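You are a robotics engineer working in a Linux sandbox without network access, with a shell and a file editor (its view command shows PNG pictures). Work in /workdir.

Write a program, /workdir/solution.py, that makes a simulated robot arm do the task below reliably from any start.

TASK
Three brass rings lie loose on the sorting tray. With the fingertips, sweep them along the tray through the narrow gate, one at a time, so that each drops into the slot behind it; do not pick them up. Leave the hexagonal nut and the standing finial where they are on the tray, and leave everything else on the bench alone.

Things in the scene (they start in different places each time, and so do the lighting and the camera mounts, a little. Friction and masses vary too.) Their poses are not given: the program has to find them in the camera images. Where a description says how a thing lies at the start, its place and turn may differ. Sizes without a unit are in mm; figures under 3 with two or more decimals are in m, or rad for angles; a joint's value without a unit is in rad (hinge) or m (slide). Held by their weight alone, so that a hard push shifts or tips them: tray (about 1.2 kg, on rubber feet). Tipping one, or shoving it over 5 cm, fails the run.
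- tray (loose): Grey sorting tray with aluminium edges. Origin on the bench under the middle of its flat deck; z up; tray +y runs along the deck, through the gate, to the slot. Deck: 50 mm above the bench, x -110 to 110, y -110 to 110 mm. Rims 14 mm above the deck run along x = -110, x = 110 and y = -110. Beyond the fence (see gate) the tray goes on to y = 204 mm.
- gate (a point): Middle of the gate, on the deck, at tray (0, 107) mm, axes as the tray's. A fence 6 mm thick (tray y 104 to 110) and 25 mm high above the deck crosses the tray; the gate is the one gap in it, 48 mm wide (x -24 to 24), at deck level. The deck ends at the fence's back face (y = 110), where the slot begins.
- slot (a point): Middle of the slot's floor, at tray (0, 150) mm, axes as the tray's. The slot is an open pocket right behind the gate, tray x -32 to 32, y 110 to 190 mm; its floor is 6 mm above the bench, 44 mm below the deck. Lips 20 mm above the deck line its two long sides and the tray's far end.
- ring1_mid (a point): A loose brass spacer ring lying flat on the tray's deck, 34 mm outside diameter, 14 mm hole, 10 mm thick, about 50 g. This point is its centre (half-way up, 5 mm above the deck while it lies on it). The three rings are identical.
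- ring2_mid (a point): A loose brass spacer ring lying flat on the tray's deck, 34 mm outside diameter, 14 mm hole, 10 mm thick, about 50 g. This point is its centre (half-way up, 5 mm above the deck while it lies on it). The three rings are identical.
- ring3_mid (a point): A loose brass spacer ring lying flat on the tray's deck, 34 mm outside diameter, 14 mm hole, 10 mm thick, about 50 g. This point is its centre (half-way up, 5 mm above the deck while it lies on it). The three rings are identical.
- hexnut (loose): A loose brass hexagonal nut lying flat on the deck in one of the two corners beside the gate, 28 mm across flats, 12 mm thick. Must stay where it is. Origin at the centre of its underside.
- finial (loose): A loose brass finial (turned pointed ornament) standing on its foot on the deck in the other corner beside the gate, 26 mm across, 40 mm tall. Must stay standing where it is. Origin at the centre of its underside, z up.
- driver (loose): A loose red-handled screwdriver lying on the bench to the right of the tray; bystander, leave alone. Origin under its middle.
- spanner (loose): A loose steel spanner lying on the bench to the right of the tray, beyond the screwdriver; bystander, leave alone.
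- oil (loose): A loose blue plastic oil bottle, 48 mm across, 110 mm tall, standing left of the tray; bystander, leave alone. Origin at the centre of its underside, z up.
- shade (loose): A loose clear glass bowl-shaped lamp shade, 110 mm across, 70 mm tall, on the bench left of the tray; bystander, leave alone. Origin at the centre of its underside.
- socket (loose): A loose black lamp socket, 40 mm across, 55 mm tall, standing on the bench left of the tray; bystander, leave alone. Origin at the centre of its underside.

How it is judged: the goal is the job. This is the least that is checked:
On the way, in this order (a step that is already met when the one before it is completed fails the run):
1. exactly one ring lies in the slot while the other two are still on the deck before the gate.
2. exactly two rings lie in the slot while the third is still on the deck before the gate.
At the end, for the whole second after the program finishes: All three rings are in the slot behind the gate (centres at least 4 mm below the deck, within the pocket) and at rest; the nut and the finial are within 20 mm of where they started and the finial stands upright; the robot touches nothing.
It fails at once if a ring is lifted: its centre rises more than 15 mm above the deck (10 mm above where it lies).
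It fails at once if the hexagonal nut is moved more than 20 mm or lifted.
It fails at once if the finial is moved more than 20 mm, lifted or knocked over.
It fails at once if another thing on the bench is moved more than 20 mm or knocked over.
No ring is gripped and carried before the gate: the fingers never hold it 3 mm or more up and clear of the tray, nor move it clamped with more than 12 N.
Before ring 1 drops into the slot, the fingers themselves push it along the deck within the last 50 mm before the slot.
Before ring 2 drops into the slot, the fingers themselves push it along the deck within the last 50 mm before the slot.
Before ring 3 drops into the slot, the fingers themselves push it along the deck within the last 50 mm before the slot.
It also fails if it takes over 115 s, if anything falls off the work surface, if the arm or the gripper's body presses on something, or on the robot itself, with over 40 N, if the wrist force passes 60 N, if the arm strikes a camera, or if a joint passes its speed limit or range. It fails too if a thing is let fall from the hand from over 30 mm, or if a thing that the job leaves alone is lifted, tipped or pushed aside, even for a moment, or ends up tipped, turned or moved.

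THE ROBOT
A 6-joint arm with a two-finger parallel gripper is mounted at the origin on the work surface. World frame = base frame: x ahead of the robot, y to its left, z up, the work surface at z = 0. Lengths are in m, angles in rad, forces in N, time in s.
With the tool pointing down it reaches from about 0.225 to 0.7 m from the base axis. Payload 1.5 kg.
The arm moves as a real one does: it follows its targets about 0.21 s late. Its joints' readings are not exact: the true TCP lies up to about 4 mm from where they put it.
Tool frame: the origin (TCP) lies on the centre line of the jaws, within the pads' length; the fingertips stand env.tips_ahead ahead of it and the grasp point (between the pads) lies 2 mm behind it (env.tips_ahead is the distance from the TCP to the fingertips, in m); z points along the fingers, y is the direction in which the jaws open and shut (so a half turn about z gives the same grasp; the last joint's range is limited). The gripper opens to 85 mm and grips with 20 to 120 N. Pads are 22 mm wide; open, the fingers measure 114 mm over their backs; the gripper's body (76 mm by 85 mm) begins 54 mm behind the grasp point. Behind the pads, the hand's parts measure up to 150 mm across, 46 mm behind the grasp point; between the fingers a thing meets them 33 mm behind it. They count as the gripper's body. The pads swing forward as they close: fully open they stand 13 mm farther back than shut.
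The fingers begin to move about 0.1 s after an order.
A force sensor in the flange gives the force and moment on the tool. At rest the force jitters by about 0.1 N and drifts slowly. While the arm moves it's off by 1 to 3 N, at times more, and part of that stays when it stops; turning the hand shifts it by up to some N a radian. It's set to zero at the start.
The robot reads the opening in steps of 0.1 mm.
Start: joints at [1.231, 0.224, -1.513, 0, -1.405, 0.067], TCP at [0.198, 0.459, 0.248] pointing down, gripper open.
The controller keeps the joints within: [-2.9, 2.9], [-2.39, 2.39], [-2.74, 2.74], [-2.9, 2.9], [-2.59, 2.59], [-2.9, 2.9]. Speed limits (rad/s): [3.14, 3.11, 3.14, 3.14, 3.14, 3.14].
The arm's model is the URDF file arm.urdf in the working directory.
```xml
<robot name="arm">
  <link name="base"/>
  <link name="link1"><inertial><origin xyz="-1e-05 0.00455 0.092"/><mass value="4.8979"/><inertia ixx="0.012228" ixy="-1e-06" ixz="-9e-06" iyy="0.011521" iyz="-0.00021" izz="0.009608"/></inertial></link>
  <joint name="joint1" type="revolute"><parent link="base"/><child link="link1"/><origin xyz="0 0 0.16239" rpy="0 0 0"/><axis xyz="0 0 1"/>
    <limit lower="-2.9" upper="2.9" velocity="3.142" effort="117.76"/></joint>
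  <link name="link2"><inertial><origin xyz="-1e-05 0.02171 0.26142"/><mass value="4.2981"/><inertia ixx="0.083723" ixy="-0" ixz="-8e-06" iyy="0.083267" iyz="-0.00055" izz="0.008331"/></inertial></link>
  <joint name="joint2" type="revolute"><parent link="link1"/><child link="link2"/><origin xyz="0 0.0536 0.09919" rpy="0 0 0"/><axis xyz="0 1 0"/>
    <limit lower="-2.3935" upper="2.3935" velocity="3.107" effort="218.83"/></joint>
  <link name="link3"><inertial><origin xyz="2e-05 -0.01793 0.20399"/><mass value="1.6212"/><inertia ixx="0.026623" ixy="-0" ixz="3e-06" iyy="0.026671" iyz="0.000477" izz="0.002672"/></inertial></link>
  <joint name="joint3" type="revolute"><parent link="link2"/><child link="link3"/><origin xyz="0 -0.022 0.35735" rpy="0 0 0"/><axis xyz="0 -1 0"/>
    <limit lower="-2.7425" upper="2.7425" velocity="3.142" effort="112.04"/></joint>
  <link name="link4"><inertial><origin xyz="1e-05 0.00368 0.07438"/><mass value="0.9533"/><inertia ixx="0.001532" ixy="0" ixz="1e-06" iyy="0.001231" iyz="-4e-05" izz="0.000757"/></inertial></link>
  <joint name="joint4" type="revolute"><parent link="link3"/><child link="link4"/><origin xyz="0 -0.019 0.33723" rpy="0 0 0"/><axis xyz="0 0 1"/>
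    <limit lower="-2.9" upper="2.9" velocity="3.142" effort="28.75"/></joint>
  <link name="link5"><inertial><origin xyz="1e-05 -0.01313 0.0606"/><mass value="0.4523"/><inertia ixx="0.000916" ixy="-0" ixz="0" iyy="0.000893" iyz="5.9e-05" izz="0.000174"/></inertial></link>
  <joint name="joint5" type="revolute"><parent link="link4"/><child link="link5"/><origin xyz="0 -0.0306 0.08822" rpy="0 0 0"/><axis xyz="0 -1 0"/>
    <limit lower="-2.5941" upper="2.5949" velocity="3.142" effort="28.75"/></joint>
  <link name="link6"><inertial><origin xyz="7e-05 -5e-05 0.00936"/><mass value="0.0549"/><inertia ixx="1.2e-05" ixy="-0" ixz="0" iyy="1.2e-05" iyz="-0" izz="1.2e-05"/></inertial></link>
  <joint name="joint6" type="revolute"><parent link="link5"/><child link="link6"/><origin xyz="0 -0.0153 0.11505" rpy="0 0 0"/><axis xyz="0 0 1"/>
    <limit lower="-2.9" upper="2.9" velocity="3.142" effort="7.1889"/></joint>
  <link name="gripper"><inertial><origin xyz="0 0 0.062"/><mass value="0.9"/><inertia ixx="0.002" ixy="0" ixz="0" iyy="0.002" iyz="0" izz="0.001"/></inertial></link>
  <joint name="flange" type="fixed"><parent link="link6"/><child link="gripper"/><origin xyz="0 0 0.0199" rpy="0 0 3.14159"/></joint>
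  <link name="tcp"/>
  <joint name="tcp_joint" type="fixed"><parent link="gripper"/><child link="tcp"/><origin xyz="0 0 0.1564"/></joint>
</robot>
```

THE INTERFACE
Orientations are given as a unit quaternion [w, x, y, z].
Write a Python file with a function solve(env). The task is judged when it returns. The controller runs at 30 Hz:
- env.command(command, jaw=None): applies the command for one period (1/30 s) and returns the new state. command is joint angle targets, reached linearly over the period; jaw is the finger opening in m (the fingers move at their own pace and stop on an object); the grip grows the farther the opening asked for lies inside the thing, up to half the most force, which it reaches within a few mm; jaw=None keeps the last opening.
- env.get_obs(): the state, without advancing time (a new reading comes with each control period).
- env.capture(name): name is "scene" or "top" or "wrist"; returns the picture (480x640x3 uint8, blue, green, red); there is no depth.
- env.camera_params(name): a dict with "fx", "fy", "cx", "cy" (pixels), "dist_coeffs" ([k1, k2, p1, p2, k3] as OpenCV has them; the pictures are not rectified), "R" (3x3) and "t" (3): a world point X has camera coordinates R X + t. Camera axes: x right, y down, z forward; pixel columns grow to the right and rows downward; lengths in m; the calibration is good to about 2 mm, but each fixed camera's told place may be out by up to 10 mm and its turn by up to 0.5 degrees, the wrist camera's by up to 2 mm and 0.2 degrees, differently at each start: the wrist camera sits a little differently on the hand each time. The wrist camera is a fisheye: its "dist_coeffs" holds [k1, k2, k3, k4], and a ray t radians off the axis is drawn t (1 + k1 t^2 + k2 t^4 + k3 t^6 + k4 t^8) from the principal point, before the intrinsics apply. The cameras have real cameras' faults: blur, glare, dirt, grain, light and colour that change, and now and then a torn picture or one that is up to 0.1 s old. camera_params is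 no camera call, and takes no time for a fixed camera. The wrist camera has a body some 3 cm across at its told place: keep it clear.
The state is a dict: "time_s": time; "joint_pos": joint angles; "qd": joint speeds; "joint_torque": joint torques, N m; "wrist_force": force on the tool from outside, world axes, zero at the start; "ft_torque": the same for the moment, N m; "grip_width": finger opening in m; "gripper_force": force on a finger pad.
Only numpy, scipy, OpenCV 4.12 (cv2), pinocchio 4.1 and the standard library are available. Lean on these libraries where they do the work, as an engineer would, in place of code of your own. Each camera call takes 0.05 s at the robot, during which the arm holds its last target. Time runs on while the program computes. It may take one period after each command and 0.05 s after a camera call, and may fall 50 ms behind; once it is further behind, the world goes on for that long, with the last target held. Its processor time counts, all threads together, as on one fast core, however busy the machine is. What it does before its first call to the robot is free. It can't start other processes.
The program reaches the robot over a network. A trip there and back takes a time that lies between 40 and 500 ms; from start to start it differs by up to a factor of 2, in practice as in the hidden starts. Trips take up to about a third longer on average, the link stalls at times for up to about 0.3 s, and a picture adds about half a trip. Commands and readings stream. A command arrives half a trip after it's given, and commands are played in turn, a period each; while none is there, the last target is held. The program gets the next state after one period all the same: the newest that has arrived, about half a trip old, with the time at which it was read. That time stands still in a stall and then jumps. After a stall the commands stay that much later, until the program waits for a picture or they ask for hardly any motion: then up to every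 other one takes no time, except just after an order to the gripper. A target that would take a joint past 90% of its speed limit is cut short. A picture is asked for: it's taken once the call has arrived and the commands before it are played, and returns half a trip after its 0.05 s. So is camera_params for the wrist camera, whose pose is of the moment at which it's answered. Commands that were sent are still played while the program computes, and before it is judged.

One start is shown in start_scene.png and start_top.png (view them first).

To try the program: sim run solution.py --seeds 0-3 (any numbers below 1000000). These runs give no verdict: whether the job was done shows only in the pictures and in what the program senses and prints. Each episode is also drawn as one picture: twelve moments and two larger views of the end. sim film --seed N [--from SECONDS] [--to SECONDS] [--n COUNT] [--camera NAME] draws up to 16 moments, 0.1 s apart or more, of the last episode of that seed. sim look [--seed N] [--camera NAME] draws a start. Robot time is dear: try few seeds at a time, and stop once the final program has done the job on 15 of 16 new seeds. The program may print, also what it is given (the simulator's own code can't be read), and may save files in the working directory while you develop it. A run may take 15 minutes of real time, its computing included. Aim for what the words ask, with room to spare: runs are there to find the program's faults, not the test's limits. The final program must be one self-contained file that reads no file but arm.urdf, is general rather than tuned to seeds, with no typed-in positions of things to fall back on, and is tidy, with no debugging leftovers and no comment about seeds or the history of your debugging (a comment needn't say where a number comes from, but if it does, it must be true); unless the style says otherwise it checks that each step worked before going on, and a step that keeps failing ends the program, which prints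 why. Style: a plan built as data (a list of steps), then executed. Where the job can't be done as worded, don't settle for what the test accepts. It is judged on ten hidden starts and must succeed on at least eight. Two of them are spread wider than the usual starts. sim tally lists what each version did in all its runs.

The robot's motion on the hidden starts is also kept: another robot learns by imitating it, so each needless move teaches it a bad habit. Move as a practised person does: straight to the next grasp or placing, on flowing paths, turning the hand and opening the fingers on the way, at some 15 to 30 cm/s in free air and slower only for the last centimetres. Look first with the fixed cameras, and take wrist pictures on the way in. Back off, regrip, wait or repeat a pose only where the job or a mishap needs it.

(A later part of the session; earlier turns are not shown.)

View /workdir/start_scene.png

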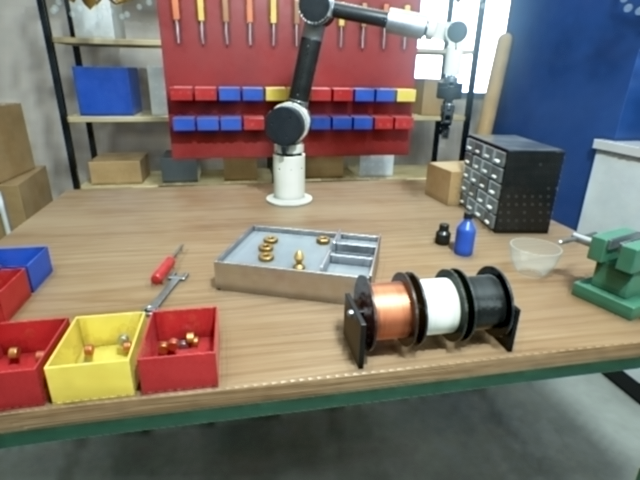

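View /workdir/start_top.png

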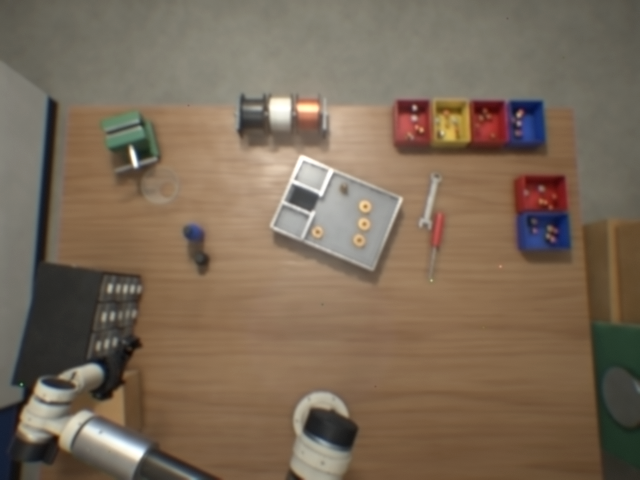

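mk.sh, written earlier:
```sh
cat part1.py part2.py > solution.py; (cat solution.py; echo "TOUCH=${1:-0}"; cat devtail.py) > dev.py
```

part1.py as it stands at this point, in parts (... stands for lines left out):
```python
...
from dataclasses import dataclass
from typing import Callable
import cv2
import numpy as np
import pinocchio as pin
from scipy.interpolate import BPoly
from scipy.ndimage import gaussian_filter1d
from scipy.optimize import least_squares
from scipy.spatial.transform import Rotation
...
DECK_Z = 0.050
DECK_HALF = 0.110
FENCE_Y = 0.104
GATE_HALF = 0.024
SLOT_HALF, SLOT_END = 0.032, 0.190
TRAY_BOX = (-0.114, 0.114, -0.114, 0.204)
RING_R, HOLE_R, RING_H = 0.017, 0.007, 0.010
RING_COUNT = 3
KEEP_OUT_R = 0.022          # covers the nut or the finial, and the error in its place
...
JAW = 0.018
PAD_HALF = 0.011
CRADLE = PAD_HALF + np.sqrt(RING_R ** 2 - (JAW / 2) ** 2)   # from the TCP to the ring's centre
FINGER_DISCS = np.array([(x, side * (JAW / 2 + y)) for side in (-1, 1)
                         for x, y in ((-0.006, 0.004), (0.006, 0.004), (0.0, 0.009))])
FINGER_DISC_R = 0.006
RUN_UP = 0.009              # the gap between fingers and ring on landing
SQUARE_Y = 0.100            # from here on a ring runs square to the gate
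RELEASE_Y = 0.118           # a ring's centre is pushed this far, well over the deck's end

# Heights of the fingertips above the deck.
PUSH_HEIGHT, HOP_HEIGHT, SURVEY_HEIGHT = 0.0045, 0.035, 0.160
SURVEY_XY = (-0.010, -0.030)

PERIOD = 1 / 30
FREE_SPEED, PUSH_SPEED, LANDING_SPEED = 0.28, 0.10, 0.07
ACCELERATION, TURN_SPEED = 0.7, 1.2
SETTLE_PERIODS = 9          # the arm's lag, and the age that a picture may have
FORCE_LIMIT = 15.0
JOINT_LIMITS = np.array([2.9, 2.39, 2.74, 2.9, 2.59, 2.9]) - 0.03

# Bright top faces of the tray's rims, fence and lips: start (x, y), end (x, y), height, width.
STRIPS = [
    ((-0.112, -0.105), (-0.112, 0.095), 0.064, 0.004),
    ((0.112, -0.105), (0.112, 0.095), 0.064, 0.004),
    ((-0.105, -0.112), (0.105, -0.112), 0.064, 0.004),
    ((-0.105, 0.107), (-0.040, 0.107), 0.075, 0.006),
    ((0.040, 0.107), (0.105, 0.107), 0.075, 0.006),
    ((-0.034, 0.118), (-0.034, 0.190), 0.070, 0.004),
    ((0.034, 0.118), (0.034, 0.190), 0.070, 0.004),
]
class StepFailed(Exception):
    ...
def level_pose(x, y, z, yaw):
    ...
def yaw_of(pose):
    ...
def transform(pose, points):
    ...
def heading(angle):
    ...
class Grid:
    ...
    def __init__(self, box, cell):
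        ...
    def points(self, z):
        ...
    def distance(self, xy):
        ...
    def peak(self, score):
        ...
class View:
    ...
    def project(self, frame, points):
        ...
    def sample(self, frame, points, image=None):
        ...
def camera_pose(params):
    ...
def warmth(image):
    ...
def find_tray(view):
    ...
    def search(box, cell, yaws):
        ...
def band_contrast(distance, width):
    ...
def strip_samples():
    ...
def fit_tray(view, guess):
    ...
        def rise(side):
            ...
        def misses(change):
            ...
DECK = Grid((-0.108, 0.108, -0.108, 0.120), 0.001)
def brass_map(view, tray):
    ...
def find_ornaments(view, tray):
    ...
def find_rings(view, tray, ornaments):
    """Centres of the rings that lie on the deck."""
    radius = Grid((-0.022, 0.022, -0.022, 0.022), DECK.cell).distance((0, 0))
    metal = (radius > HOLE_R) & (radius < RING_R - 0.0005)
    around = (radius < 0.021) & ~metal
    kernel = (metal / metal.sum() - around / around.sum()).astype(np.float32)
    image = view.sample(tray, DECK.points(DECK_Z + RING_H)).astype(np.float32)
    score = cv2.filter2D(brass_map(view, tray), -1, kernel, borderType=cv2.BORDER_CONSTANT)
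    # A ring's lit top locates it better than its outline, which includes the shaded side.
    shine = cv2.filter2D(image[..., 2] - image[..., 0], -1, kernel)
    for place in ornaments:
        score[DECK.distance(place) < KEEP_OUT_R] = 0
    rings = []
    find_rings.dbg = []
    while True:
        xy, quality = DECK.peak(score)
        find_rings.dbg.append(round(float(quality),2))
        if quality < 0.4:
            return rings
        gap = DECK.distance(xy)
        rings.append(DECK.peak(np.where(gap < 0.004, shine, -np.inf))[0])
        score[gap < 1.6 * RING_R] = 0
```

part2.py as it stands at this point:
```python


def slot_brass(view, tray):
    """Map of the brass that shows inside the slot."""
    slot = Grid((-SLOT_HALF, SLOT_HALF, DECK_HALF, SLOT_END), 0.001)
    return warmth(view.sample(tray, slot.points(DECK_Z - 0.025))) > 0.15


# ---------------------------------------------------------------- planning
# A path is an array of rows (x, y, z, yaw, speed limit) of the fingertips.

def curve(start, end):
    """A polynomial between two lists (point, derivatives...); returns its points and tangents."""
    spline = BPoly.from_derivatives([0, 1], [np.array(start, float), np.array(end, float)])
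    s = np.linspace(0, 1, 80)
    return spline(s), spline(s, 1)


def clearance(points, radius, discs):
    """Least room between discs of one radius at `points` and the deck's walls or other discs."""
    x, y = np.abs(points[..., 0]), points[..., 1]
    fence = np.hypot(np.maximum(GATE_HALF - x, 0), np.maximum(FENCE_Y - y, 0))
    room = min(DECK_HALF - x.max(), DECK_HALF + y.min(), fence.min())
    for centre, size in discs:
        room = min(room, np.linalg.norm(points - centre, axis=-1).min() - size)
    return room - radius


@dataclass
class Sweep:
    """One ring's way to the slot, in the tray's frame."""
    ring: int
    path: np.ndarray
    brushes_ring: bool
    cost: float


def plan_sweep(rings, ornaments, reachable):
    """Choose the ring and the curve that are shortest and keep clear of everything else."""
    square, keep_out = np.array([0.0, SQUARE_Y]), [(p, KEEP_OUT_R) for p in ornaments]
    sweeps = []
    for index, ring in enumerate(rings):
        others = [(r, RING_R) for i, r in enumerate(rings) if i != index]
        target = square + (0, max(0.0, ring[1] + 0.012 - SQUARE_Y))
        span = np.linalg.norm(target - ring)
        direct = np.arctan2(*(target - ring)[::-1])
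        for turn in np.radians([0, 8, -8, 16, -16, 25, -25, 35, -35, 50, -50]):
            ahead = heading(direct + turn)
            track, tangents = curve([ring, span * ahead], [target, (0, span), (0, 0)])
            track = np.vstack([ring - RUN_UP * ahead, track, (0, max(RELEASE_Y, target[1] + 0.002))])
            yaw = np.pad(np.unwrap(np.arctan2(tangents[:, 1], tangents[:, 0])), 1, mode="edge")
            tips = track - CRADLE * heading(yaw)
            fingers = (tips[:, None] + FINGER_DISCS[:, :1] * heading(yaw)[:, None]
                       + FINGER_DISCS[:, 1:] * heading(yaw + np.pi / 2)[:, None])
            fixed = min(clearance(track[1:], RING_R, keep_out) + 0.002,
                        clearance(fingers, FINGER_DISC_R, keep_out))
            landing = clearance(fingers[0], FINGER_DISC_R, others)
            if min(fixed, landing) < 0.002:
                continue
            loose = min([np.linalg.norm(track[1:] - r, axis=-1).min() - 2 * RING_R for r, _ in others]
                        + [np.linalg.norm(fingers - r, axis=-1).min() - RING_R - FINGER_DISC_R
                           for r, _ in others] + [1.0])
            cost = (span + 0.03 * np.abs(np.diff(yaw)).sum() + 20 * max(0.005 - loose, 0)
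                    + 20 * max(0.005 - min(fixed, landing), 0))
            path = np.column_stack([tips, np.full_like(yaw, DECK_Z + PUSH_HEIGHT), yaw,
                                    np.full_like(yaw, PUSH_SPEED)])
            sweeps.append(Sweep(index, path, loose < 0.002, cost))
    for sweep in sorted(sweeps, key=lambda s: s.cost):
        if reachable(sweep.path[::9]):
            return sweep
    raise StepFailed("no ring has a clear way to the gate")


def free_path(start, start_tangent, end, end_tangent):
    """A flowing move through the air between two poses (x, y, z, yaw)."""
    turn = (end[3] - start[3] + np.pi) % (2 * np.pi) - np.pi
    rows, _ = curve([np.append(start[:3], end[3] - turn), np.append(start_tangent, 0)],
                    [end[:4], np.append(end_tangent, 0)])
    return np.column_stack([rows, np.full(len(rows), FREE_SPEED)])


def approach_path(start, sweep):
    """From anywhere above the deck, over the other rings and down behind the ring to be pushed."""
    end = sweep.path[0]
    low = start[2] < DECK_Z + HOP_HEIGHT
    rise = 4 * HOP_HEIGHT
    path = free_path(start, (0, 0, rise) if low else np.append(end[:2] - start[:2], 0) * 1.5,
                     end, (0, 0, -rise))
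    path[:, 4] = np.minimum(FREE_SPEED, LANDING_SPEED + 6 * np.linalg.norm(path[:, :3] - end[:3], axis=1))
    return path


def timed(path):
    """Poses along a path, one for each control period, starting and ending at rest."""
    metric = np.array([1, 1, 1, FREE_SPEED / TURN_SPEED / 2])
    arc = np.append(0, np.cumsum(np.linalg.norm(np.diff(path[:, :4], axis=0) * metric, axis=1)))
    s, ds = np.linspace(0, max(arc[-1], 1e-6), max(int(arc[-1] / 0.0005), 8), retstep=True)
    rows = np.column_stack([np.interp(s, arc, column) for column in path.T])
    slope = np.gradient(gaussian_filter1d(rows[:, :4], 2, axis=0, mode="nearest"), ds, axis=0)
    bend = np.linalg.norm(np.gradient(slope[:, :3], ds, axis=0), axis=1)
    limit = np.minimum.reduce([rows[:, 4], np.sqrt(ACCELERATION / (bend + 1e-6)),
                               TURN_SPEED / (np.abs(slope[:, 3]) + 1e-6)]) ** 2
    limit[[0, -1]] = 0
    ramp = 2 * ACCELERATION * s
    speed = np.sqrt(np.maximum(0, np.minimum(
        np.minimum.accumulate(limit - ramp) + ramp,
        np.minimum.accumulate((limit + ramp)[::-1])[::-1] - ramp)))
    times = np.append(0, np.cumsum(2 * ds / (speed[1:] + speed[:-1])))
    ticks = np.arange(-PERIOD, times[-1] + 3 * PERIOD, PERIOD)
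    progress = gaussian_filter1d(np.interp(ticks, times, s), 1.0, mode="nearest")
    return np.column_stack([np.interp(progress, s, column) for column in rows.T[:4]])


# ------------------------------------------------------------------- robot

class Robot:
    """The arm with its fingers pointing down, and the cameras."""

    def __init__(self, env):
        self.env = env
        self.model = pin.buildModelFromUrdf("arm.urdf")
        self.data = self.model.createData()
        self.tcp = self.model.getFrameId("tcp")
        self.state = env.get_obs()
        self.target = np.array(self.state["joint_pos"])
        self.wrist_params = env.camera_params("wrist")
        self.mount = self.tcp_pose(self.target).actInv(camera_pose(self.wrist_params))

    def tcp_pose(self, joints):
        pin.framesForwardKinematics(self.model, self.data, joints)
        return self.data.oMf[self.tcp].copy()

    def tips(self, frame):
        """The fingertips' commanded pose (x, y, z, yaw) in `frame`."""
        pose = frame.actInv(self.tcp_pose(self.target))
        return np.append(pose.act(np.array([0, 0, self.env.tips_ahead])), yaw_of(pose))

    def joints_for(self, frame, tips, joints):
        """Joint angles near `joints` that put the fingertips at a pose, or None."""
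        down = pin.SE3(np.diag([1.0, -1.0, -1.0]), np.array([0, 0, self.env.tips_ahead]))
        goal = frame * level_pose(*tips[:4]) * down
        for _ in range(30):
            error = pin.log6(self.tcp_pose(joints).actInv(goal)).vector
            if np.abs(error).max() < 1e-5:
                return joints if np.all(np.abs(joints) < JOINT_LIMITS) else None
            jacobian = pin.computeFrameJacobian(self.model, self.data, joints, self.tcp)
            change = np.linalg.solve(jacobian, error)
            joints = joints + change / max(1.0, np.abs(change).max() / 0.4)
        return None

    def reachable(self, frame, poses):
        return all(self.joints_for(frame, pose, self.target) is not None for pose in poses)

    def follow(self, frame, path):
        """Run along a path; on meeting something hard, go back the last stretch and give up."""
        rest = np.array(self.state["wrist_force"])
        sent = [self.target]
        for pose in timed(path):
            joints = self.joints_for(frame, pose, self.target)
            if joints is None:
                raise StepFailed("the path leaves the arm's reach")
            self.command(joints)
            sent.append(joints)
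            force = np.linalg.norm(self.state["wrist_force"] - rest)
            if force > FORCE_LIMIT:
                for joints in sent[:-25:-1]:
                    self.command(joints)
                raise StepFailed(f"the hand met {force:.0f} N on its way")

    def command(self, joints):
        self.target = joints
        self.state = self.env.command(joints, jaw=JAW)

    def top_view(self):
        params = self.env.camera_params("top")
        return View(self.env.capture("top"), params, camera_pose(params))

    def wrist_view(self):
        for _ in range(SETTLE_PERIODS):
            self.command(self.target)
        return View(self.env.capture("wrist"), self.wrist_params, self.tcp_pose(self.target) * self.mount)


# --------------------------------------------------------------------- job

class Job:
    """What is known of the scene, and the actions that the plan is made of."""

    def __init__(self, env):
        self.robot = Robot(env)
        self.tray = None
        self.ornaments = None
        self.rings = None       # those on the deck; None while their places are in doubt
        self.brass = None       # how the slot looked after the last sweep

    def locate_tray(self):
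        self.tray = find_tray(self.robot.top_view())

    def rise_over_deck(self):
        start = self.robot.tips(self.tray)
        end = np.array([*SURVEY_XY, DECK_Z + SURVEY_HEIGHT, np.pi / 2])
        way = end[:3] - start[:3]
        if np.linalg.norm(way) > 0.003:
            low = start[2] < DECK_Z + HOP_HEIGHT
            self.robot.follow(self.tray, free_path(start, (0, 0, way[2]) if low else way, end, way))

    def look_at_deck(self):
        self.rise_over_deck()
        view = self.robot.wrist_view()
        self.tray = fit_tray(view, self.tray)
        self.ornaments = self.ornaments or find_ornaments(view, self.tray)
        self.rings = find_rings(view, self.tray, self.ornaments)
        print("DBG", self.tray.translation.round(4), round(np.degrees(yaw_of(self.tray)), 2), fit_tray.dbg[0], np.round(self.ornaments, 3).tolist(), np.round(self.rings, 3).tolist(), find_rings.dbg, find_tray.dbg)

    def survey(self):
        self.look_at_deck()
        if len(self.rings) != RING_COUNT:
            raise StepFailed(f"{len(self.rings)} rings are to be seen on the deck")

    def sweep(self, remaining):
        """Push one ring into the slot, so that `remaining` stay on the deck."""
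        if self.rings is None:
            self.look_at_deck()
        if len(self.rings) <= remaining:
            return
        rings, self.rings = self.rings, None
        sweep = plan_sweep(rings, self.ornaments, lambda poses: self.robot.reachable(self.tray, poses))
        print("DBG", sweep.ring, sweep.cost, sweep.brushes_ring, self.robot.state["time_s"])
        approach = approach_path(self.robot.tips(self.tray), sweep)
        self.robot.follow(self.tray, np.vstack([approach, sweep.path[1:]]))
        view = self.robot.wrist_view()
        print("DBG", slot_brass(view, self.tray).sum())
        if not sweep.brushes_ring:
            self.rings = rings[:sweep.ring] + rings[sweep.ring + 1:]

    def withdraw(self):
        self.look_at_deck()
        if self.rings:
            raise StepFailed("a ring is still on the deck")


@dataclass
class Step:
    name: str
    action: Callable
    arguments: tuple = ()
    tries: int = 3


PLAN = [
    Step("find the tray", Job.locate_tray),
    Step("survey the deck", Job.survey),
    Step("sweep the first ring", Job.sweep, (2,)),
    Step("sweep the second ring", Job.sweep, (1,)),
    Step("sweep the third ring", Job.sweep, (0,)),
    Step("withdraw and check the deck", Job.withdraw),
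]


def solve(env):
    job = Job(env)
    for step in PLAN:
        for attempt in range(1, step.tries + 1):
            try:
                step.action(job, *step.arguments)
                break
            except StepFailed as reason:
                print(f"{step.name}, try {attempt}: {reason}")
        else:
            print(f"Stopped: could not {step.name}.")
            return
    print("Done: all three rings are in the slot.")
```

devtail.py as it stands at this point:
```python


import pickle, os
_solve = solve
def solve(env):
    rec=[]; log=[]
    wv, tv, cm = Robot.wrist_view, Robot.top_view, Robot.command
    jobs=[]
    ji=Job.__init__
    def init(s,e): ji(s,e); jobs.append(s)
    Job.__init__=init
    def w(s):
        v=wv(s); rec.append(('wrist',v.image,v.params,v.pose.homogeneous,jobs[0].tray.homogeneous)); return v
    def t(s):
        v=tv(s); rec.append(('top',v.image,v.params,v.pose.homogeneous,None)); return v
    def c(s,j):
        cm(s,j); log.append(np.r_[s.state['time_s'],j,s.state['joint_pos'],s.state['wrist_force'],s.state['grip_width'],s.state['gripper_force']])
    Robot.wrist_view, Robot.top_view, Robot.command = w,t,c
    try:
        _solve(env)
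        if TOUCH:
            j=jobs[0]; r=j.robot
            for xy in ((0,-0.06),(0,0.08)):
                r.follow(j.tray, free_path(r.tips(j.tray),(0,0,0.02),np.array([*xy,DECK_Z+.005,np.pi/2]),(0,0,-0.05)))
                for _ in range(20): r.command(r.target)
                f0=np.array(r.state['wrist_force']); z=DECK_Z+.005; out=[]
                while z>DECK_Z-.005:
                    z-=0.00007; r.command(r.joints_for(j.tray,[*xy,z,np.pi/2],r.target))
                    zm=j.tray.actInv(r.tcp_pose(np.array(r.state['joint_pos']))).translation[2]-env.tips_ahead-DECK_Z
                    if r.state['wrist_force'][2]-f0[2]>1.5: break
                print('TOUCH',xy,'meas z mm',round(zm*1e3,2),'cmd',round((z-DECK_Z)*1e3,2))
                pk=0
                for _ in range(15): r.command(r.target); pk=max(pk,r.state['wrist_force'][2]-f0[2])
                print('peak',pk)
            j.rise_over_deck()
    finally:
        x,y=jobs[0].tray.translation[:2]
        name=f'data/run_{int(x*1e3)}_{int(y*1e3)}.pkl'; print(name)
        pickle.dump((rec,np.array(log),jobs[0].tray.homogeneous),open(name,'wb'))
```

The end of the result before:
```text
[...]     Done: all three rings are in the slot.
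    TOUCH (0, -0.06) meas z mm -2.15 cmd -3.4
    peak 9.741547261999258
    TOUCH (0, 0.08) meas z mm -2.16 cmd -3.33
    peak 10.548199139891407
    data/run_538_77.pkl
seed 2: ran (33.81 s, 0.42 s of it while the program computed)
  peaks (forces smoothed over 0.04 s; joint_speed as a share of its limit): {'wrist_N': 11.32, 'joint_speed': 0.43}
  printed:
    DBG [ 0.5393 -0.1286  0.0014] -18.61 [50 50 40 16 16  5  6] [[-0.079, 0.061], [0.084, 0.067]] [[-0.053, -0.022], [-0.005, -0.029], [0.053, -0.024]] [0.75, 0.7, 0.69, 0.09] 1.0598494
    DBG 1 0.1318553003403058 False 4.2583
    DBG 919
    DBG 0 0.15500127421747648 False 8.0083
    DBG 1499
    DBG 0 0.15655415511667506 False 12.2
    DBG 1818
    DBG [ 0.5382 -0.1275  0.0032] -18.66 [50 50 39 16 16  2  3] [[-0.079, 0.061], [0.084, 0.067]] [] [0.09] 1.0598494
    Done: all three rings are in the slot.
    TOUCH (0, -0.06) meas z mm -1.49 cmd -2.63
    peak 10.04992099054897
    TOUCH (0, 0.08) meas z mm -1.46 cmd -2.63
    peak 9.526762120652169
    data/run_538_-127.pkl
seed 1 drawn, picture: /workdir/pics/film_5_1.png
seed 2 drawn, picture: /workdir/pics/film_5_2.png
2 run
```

```bash
cd /workdir; cat > show.py <<'E'
import cv2,numpy as np,pickle,sys
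rows=[]
for f in sys.argv[1:]:
    r,log,T=pickle.load(open(f,'rb'))
    I=[x[1] for x in r if x[0]=='wrist'][:5]
    I+= [I[0]*0]*(5-len(I))
    rows.append(np.hstack([cv2.resize(i[:400,80:560],None,fx=.8,fy=.8,interpolation=cv2.INTER_AREA) for i in I]))
cv2.imwrite('m.png',np.vstack(rows))
E
python3 show.py data/run_*; cat > lg.py <<'E'
import pickle,sys,numpy as np,pinocchio as pin
M=pin.buildModelFromUrdf('arm.urdf'); D=M.createData(); F=M.getFrameId('tcp')
def fk(q): pin.framesForwardKinematics(M,D,q); return T.actInv(D.oMf[F]).act(np.array([0,0,.017]))*1e3
r,log,T=pickle.load(open(sys.argv[1],'rb')); T=pin.SE3(T)
for l in log[int(sys.argv[2]):int(sys.argv[3]):int(sys.argv[4])]: print(round(l[0],2),fk(l[1:7]).round(1),fk(l[7:13]).round(1),l[13:16].round(1),l[16:].round(4))
E
python3 lg.py data/run_538_77.pkl 60 340 3
```

View /workdir/m.png

```text
2.82 [-26.6  18.7 207.6] [-94.  172.9 214.9] [0.9 2.1 0.9] [0.018 0.   ]
2.93 [-19.2   0.8 206.8] [-81.6 143.9 213.9] [0.8 3.1 1.3] [0.018 0.   ]
3.02 [-14.4 -10.6 206.3] [-72.7 123.  213.1] [ 2.3  3.1 -0.1] [0.018 0.   ]
3.1 [-12.3 -15.5 206.1] [-63.6 102.1 212.3] [ 1.5  3.2 -0.4] [0.018 0.   ]
3.26 [-12.1 -16.1 206.1] [-45.6  62.2 210.9] [ 2.8  4.1 -0.6] [0.018 0.   ]
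3.35 [-12.1 -16.1 206.1] [-35.1  39.9 210. ] [ 1.5  2.6 -0.5] [0.018 0.   ]
3.42 [-12.1 -16.1 206.1] [-29.2  25.2 209.3] [3.5 4.2 0.7] [0.018 0.   ]
3.52 [-12.1 -16.1 206.1] [-22.    7.2 208.4] [ 1.3  4.  -0.1] [0.018 0.   ]
4.22 [-12.1 -16.9 206. ] [-12.1 -15.8 206.2] [ 1.7  4.1 -0.3] [0.018 0.   ]
4.41 [-12.3 -21.5 202.8] [-12.1 -16.  206.1] [ 1.5  4.4 -0.1] [0.018 0.   ]
4.51 [-12.6 -27.6 191.8] [-12.1 -16.  206.1] [ 1.6  4.3 -0.5] [0.018 0.   ]
4.62 [-12.9 -33.8 173.4] [-12.1 -16.1 206.1] [ 1.6  4.3 -0.5] [0.018 0.   ]
4.69 [-13.1 -39.7 148.5] [-12.1 -16.1 206.1] [ 1.5  4.3 -0.6] [0.018 0.   ]
4.81 [-13.4 -44.5 121.4] [-12.3 -17.5 205.7] [2.1 4.6 0.3] [0.018 0.   ]
4.91 [-13.5 -48.   95.3] [-12.6 -20.7 204.1] [1.2 3.8 0.2] [0.018 0.   ]
5.01 [-13.6 -50.   74.6] [-10.1 -26.  197.2] [2.1 3.9 1.6] [0.018 0.   ]
5.11 [-13.7 -50.7  60.7] [-11.  -31.6 180.7] [2.3 3.7 1.2] [0.018 0.   ]
5.22 [-13.7 -50.8  53.4] [-11.4 -37.7 157.3] [2.4 4.2 0.4] [0.018 0.   ]
5.3 [-12.5 -45.3  53. ] [-11.5 -42.  136.8] [1.6 2.3 1. ] [0.018 0.   ]
5.4 [-10.3 -36.6  53. ] [-11.9 -46.  111.6] [ 1.9  1.8 -0.2] [0.018 0.   ]
5.51 [ -8.  -27.7  53. ] [-12.6 -48.8  88.5] [2.2 2.6 0.1] [0.018 0.   ]
5.58 [ -6.  -18.5  53. ] [-12.8 -49.9  77.3] [2.7 2.4 0.1] [0.018 0.   ]
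5.71 [-4.4 -9.1 53. ] [-13.2 -50.5  61.7] [ 1.8  2.1 -1.2] [0.018 0.   ]
5.81 [-3.1  0.5 53. ] [-13.5 -50.4  56.6] [ 1.7  1.2 -0.2] [0.018 0.   ]
5.91 [-2.1 10.2 53. ] [-12.4 -46.6  54.9] [ 1.4  2.8 -0.4] [0.018 0.   ]
6.02 [-1.3 20.  53. ] [-10.1 -38.   54.1] [ 2.2  2.6 -0.5] [0.018  0.0188]
6.12 [-0.7 29.9 53. ] [ -7.9 -28.6  53.6] [ 2.   2.8 -0.3] [0.018  0.0235]
6.19 [-0.3 39.8 53. ] [ -6.4 -21.4  53.4] [ 2.   3.3 -0.3] [0.018 0.031]
6.29 [-0.1 49.8 53. ] [ -4.5 -11.8  53.4] [ 2.5  2.9 -0.2] [0.018  0.0437]
6.42 [ 0.1 59.8 53. ] [-3.4  0.3 52.6] [2.4 3.2 0.4] [0.018  0.0521]
6.48 [ 0.1 69.8 53. ] [-2.8  6.8 52.3] [ 3.1  2.3 -0.8] [0.018 0.052]
6.58 [ 0.2 79.8 53. ] [-2.1 16.6 51.8] [2.1 2.9 0.5] [0.018 0.052]
6.69 [ 0.1 88.7 53. ] [-1.6 27.2 51.1] [1.7 2.4 1.1] [0.018  0.0519]
6.79 [ 0.2 92.3 53. ] [-1.4 37.1 50.4] [ 2.6  3.1 -1. ] [0.018  0.0518]
6.91 [ 0.2 92.5 53. ] [-0.8 48.7 51. ] [ 1.9  2.9 -0.7] [0.018  0.0371]
7.02 [ 0.2 92.5 53. ] [-0.2 59.5 52. ] [ 2.8  2.6 -0.1] [0.018 0.037]
7.09 [ 0.2 92.5 53. ] [ 0.  67.  52.4] [ 2.2  3.3 -0.2] [0.018 0.037]
7.8 [ 0.2 92.5 53. ] [ 0.2 92.2 53. ] [2.1 3.2 0.6] [0.018 0.   ]
7.88 [ 0.1 92.4 54.9] [ 0.2 92.3 53. ] [2.3 3.1 0.3] [0.018 0.   ]
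8.01 [-1.  90.3 62.5] [ 0.2 92.4 53. ] [2.4 3.1 0.2] [0.018 0.   ]
8.09 [-5.7 81.9 72.8] [ 0.2 92.4 53. ] [2.4 3.  0.5] [0.018 0.   ]
8.22 [-14.3  66.2  81.2] [ 0.2 92.5 53. ] [2.5 3.3 0.1] [0.018 0.   ]
8.31 [-25.7  45.5  86.4] [ 0.2 92.5 53.1] [2.3 3.2 0.5] [0.018 0.   ]
8.41 [-37.6  23.8  87.9] [ 0.6 92.5 54. ] [ 2.4  3.4 -0.1] [0.018 0.   ]
8.48 [-49.5   2.1  86.3] [ 0.9 92.5 56.2] [ 2.9  3.8 -0.8] [0.018 0.   ]
8.61 [-60.8 -18.6  81.1] [-1.8 89.6 65.5] [ 2.2  5.7 -0.9] [0.018 0.   ]
8.69 [-69.4 -34.1  72.5] [-6.  81.2 72.9] [ 2.   4.1 -1. ] [0.018 0.   ]
8.76 [-74.  -42.4  62.3] [-10.9  71.5  78.1] [ 3.   3.8 -0.4] [0.018 0.   ]
8.89 [-75.  -44.4  54.4] [-23.8  46.9  85.3] [ 1.4  2.1 -0.6] [0.018 0.   ]
8.99 [-72.4 -41.3  53. ] [-36.1  26.2  87.1] [ 1.8  1.8 -0.2] [0.018 0.   ]
9.09 [-67.  -34.4  53. ] [-48.7   5.3  85.6] [ 0.8  1.2 -0.5] [0.018 0.   ]
9.19 [-60.7 -26.8  53. ] [-58.9 -13.6  80.8] [1.3 0.9 1.7] [0.018 0.   ]
9.28 [-54.  -19.6  53. ] [-66.3 -26.9  74. ] [0.9 1.1 0.3] [0.018 0.   ]
9.41 [-47.4 -12.9  53. ] [-70.9 -37.6  66.1] [ 0.2  0.8 -0.4] [0.018 0.   ]
9.48 [-41.1  -6.6  53. ] [-72.  -40.   61.3] [ 0.5  0.  -0.1] [0.018 0.   ]
9.62 [-35.3  -0.6  53. ] [-72.4 -39.7  54.9] [0.  0.3 0.9] [0.018 0.   ]
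9.7 [-30.    5.1  53. ] [-71.5 -36.   52. ] [-0.  -0.2  0.3] [0.018 0.   ]
9.8 [-25.1  10.7  53. ] [-64.2 -29.6  52. ] [-0.8 -0.9  1.2] [0.018 0.   ]
9.9 [-20.6  16.2  53. ] [-55.2 -22.6  52.6] [-0.6 -0.1 -0.3] [0.018  0.0611]
10.0 [-16.6  21.7  53. ] [-48.3 -15.4  52.8] [ 0.7  0.4 -0.4] [0.018  0.0482]
10.08 [-12.9  27.4  53. ] [-43.5  -9.8  52.7] [ 1.6 -0.2  0.2] [0.018  0.0548]
10.18 [-9.6 33.3 53. ] [-37.7  -3.6  52.8] [1.  0.9 0.9] [0.018  0.0498]
10.28 [-6.6 39.6 53. ] [-32.6   1.9  52.8] [ 0.9 -0.7  0.3] [0.018  0.0476]
10.36 [-4.1 46.4 53. ] [-28.3   6.7  52.8] [1.6 0.4 0.2] [0.018  0.0504]
10.52 [-2.  53.9 53. ] [-20.9  15.5  52.8] [ 1.6  0.1 -0.3] [0.018 0.053]
10.62 [-0.6 62.4 53. ] [-16.8  21.1  52.7] [ 2.4  1.  -0.6] [0.018  0.0545]
10.71 [ 0.1 71.9 53. ] [-13.4  26.4  52.7] [1.7 0.9 0.7] [0.018  0.0568]
10.81 [ 0.2 81.9 53. ] [-9.9 32.3 52.7] [ 1.4  2.2 -0.4] [0.018  0.0583]
10.83 [ 0.2 90.  53. ] [-9.2 33.8 52.7] [1.4 2.9 0.1] [0.018  0.0596]
10.92 [ 0.2 92.4 53. ] [-6.7 39.1 52.7] [2.3 2.6 0. ] [0.018  0.0613]
11.08 [ 0.2 92.5 53. ] [-2.7 50.8 52.7] [1.1 2.4 1.2] [0.018  0.0681]
11.18 [ 0.2 92.5 53. ] [-1.  58.9 52.7] [2.3 3.  0.6] [0.018  0.0706]
11.31 [ 0.2 92.5 53. ] [-0.1 70.4 52.7] [2.4 3.7 0.2] [0.018  0.0614]
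11.98 [ 0.2 92.5 53. ] [ 0.2 92.2 52.9] [ 2.7  2.6 -0.7] [0.018 0.   ]
12.08 [ 0.2 92.4 54.9] [ 0.2 92.3 53. ] [ 2.6  2.4 -0.6] [0.018 0.   ]
12.18 [ 1.2 90.  62.5] [ 0.2 92.4 52.9] [ 2.5  2.6 -0.6] [0.018 0.   ]
12.29 [ 5.1 80.5 72.5] [ 0.2 92.4 53. ] [ 2.6  2.8 -0.1] [0.018 0.   ]
12.4 [12.1 63.1 80.8] [ 0.2 92.5 53. ] [ 2.5  2.4 -0.3] [0.018 0.   ]
12.51 [21.5 40.3 86. ] [ 0.  92.5 53. ] [2.4 2.9 0.1] [0.018 0.   ]
12.6 [31.3 16.3 87.9] [-0.5 92.4 53.6] [2.3 3.3 0.2] [0.018 0.   ]
12.7 [41.1 -7.7 86.9] [-0.7 92.4 56. ] [1.6 4.2 0.2] [0.018 0.   ]
12.79 [ 50.7 -31.2  82.8] [ 1.5 88.7 62.7] [ 1.3  4.  -0.3] [0.018 0.   ]
12.9 [ 58.7 -50.8  75.4] [ 7.8 76.8 73.1] [ 4.   5.2 -0.5] [0.018 0.   ]
13.01 [ 63.7 -62.9  65.7] [16.  61.3 83.1] [1.9 3.4 1.6] [0.018 0.   ]
13.1 [ 65.4 -67.2  56.5] [22.3 46.  87.2] [1.  6.2 0.3] [0.018 0.   ]
13.17 [ 64.5 -66.1  53. ] [28.  32.8 88.9] [2.  6.5 1.4] [0.018 0.   ]
13.28 [ 60.1 -59.5  53. ] [39.   6.9 89.5] [3.1 7.2 0.3] [0.018 0.   ]
13.42 [ 54.4 -51.4  53. ] [ 51.5 -23.   85.2] [ 1.9  5.6 -0.1] [0.018 0.   ]
13.51 [ 48.6 -43.5  53. ] [ 58.4 -40.2  79. ] [2.4 6.3 0.8] [0.018 0.   ]
13.62 [ 43.  -35.8  53. ] [ 61.9 -53.8  69.4] [ 1.8  6.1 -0.3] [0.018 0.   ]
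13.72 [ 37.6 -28.3  53. ] [ 62.8 -59.7  61.4] [ 1.7  6.6 -0.8] [0.018 0.   ]
13.82 [ 32.4 -20.9  53. ] [ 65.  -61.   58.7] [3.8 7.  1.1] [0.018 0.   ]
13.92 [ 27.6 -13.7  53. ] [ 60.4 -59.5  53.6] [ 2.3  6.6 -0.4] [0.018 0.   ]
14.0 [23.1 -6.5 53. ] [ 54.8 -54.7  51.6] [ 2.8  5.9 -0.1] [0.018  0.0158]
```

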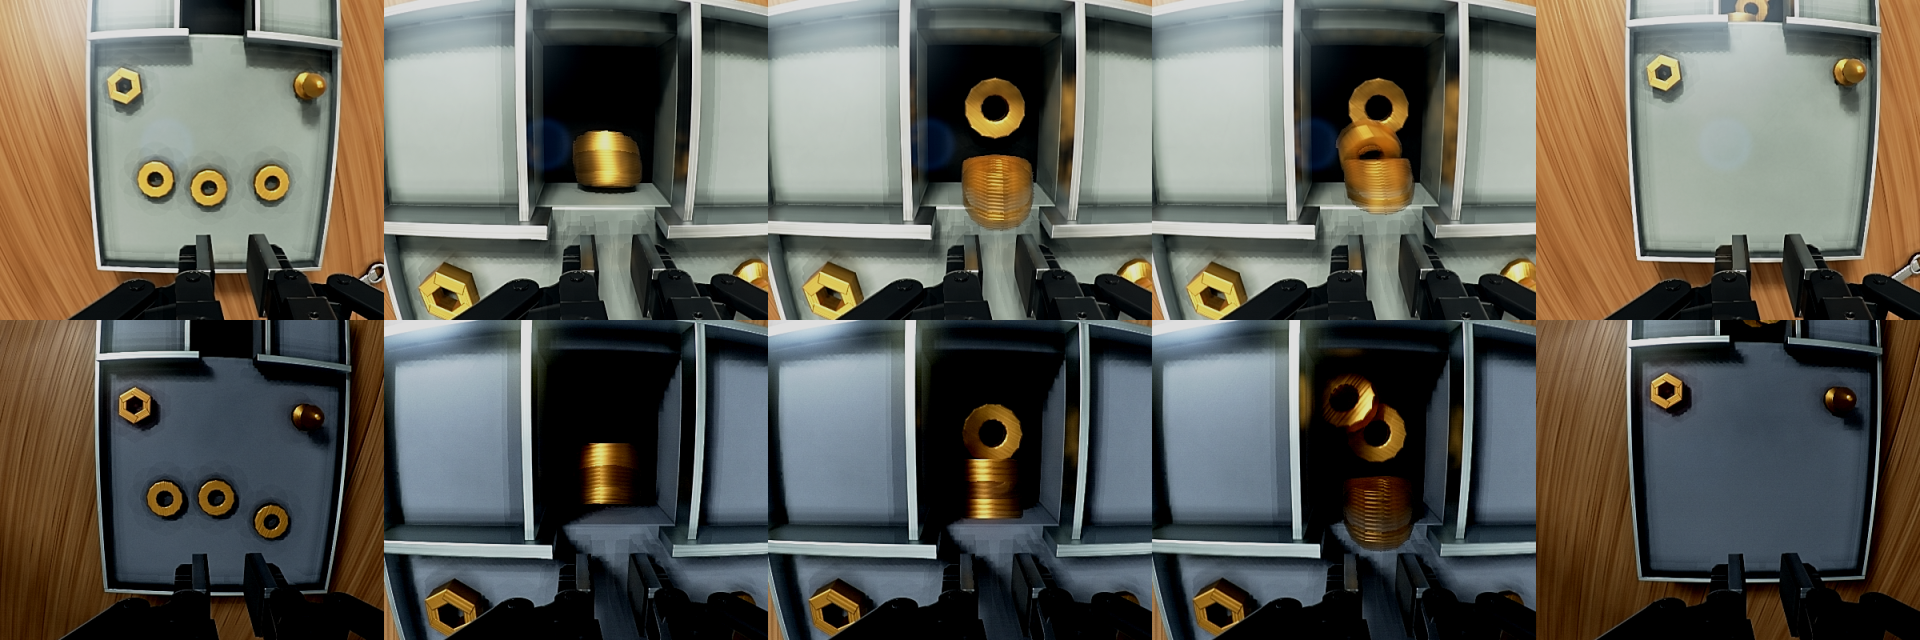

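```bash
cd /workdir; python3 - <<'E'
s=open('part1.py').read()
s=s.replace("SETTLE_PERIODS = 9          # the arm's lag, and the age that a picture may have","SETTLE_PERIODS = (12, 45)   # least and most: the arm lags, and a picture may be a little old")
s=s.replace("PUSH_HEIGHT, HOP_HEIGHT, SURVEY_HEIGHT = 0.0045","PUSH_HEIGHT, HOP_HEIGHT, SURVEY_HEIGHT = 0.005")
s=s.replace("    for place in ornaments:\n","    score[DECK.y > DECK_HALF + 0.004] = 0\n    for place in ornaments:\n")
open('part1.py','w').write(s)
s=open('part2.py').read()
a=s.index('    def wrist_view'); b=s.index('# ------',a)
s=s[:a]+'''    def wrist_view(self):
        """A wrist picture, taken once the arm has caught up with its target."""
        least, most = SETTLE_PERIODS
        goal = self.tcp_pose(self.target).translation
        for held in range(most):
            gap = np.linalg.norm(self.tcp_pose(self.state["joint_pos"]).translation - goal)
            if held >= least and gap < 0.003:
                break
            self.command(self.target)
        image = self.env.capture("wrist")
        self.state = self.env.get_obs()
        return View(image, self.wrist_params, self.tcp_pose(self.state["joint_pos"]) * self.mount)


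'''+s[b:]
a=s.index('def slot_brass'); b=s.index('# ------',a)
s=s[:a]+'''def slot_brass(view, tray):
    """Map of the brass that shows inside the slot, at a square millimetre a cell."""
    slot = Grid((-SLOT_HALF, SLOT_HALF, DECK_HALF, SLOT_END), 0.001)
    brass = warmth(view.sample(tray, slot.points(DECK_Z - 0.025))) > 0.2
    return cv2.morphologyEx(brass.astype(np.uint8), cv2.MORPH_OPEN, np.ones((3, 3), np.uint8)) > 0


def gate_is_clear(view, tray):
    """Whether the deck's last strip, just ahead of the fingertips, is free of brass."""
    sill = Grid((-0.015, 0.015, FENCE_Y, DECK_HALF), 0.001)
    return np.mean(warmth(view.sample(tray, sill.points(DECK_Z))) > 0.2) < 0.3


'''+s[b:]
s=s.replace("self.brass = None       # how","self.brass = np.False_  # how")
s=s.replace('''        print("DBG", slot_brass(view, self.tray).sum())
''','''        before, self.brass = self.brass, slot_brass(view, self.tray)
        print("DBG slot", np.sum(self.brass & ~before))
        if np.sum(self.brass & ~before) < 120 or not gate_is_clear(view, self.tray):
            raise StepFailed("the ring was not seen to arrive in the slot")
''')
s=s.replace('''    def withdraw(self):
''','''    def withdraw(self):
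        """Rise clear and see the deck empty; a further try first sweeps what was left."""
        if self.rings:
            self.sweep(len(self.rings) - 1)
''')
open('part2.py','w').write(s)
E
sed -i 's/for xy in ((0,-0.06),(0,0.08)):/for xy in ((0,0.0),):/' devtail.py
cat > trk.py <<'E'
import pickle,sys,numpy as np,pinocchio as pin
M=pin.buildModelFromUrdf('arm.urdf'); D=M.createData(); F=M.getFrameId('tcp')
def fk(q): pin.framesForwardKinematics(M,D,q); return T.actInv(D.oMf[F]).act(np.array([0,0,.017]))*1e3
for f in sys.argv[1:]:
    r,log,T=pickle.load(open(f,'rb')); T=pin.SE3(T)
    C=np.array([fk(l[1:7]) for l in log]); Q=np.array([fk(l[7:13]) for l in log])
    ends=[i for i in range(1,len(Q)) if Q[i-1,1]<82<=Q[i,1] and Q[i,2]<65]
    z0=np.median(C[(C[:,1]>60)&(C[:,2]<60),2]); out=[]
    for e in ends:
        s=e
        while s>0 and Q[s-1,1]<=Q[s,1]+.01 and Q[s-1,2]<70: s-=1
        seg=Q[s:e]; k=seg[:,1]>seg[0,1]+7; g=seg[seg[:,1]>62]
        out.append(f"dz[{seg[:,2].min()-z0:.1f},{seg[k,2].max()-z0:.1f}] gate x {np.abs(g[:,0]).max():.1f} pad {log[s:e,17].max():.2f}")
    print(f,out)
E
rm data/run_*; sh mk.sh 1; sim run dev.py --seeds 3-6; python3 trk.py data/run_*; python3 show.py data/run_*
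```

View /workdir/m.png

```text
seed 3: ran (32.08 s, 0.66 s of it while the program computed)
  peaks (forces smoothed over 0.04 s; joint_speed as a share of its limit): {'wrist_N': 11.69, 'joint_speed': 0.4}
  printed:
    DBG [0.553  0.0199 0.003 ] -4.71 [50 50 36 16 16  1  2] [[-0.073, 0.071], [0.079, 0.073]] [[-0.002, -0.039], [-0.064, -0.029], [0.052, -0.035]] [0.84, 0.82, 0.81, 0.12] 1.0818427
    DBG 0 0.14003933724979636 False 4.6917
    DBG slot 537
    DBG 1 0.16466566574130323 False 8.9833
    DBG slot 861
    sweep the second ring, try 1: the ring was not seen to arrive in the slot
    DBG [0.553  0.02   0.0032] -4.7 [50 50 35 16 16  2  3] [[-0.073, 0.071], [0.079, 0.073]] [[-0.064, -0.029]] [0.81, 0.12] 1.0818427
    DBG 0 0.17073035254211624 False 15.8
    DBG slot 488
    DBG [0.553  0.02   0.0032] -4.7 [50 50 35 16 16  3  3] [[-0.073, 0.071], [0.079, 0.073]] [] [0.12] 1.0818427
    Done: all three rings are in the slot.
    TOUCH (0, 0.0) meas z mm -1.5 cmd -2.84
    peak 9.92415023839693
    data/run_553_19.pkl
seed 4: ran (26.97 s, 0.5 s of it while the program computed)
  peaks (forces smoothed over 0.04 s; joint_speed as a share of its limit): {'wrist_N': 7.78, 'joint_speed': 0.35}
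  printed:
    DBG [ 6.353e-01 -1.279e-01  6.000e-04] 2.03 [50 50 33 16 16  3  3] [[-0.081, 0.052], [0.075, 0.06]] [[-0.049, -0.038], [0.009, -0.037], [0.063, -0.034]] [0.78, 0.76, 0.73, 0.11] 1.0609668
    DBG 1 0.14196113817926578 False 4.7917
    DBG slot 736
    DBG 0 0.16528334005605344 False 8.65
    DBG slot 338
    DBG 0 0.17360156895766274 False 12.95
    DBG slot 541
    DBG [ 6.352e-01 -1.280e-01  6.000e-04] 2.03 [50 50 36 16 16  2  3] [[-0.081, 0.052], [0.075, 0.06]] [] [0.12] 1.0609668
    Done: all three rings are in the slot.
    TOUCH (0, 0.0) meas z mm 1.25 cmd 0.24
    peak 7.690629300451307
    data/run_635_-127.pkl
seed 5: ran (28.15 s, 0.45 s of it while the program computed)
  peaks (forces smoothed over 0.04 s; joint_speed as a share of its limit): {'wrist_N': 9.46, 'joint_speed': 0.37}
  printed:
    DBG [ 0.5612 -0.1313  0.0013] 20.06 [50 50 41 16 16  3  4] [[-0.081, 0.067], [0.074, 0.071]] [[-0.058, -0.041], [-0.006, -0.038], [0.063, -0.039]] [0.83, 0.83, 0.82, 0.12] 0.9971525
    DBG 1 0.14122375859414363 False 5.1167
    DBG slot 599
    DBG 0 0.1735065719397179 False 9.0833
    DBG slot 423
    DBG 0 0.17719396123376216 False 13.5667
    DBG slot 480
    DBG [ 0.5612 -0.1314  0.0013] 20.03 [50 50 33 16 16  2  3] [[-0.081, 0.067], [0.074, 0.071]] [] [0.12] 0.9971525
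    Done: all three rings are in the slot.
    TOUCH (0, 0.0) meas z mm 0.42 cmd -0.67
    peak 8.482131139748573
    data/run_561_-131.pkl
seed 6: ran (33.34 s, 0.61 s of it while the program computed)
  peaks (forces smoothed over 0.04 s; joint_speed as a share of its limit): {'wrist_N': 20.23, 'joint_speed': 0.41}
  printed:
    DBG [ 0.4903 -0.0164  0.0038] 21.97 [50 50 37 16 15  2  3] [[-0.074, 0.063], [0.074, 0.061]] [[-0.005, -0.036], [0.062, -0.025], [-0.062, -0.038]] [0.8, 0.78, 0.51, 0.12] 1.0717802
    DBG 0 0.13870862296568695 False 4.7167
    DBG slot 765
    DBG 0 0.1640150204427649 False 8.7083
    DBG slot 777
    sweep the second ring, try 1: the ring was not seen to arrive in the slot
    DBG [ 0.4903 -0.0164  0.0038] 21.98 [50 50 35 16 16  2  3] [[-0.074, 0.063], [0.074, 0.061]] [[-0.062, -0.039]] [0.61, 0.18] 1.0717802
    DBG 0 0.17466203388993895 False 15.7333
    sweep the third ring, try 1: the hand met 16 N on its way
    sweep the third ring, try 2: the hand met 15 N on its way
    DBG [ 0.4904 -0.016   0.0039] 22.0 [50 50 36 16 15  2  3] [[-0.074, 0.063], [0.074, 0.061]] [[-0.023, 0.009]] [0.85, 0.18] 1.0717802
    DBG 0 0.10789459911715232 False 21.4667
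    sweep the third ring, try 3: the hand met 17 N on its way
    Stopped: could not sweep the third ring.
    TOUCH (0, 0.0) meas z mm -2.2 cmd -3.4
    peak 11.051752859029355
    data/run_490_-15.pkl
seed 3 drawn, picture: /workdir/pics/film_9_3.png
seed 4 drawn, picture: /workdir/pics/film_9_4.png
seed 5 drawn, picture: /workdir/pics/film_9_5.png
seed 6 drawn, picture: /workdir/pics/film_9_6.png
4 run
data/run_490_-15.pkl ['dz[-2.1,0.0] gate x 0.2 pad 0.47', 'dz[-0.9,0.2] gate x 0.5 pad 0.55']
data/run_553_19.pkl ['dz[-2.1,2.1] gate x 0.2 pad 0.33', 'dz[-1.6,1.7] gate x 1.5 pad 0.65', 'dz[-0.3,0.1] gate x 0.8 pad 0.11']
data/run_561_-131.pkl ['dz[-3.0,0.1] gate x 0.1 pad 0.39', 'dz[-4.4,2.4] gate x 1.3 pad 0.22', 'dz[-1.2,0.0] gate x 0.5 pad 0.06']
data/run_635_-127.pkl ['dz[-3.3,0.1] gate x 0.5 pad 0.15', 'dz[-1.5,-0.1] gate x 1.5 pad 0.55', 'dz[-1.4,-0.2] gate x 0.3 pad 0.09']
```

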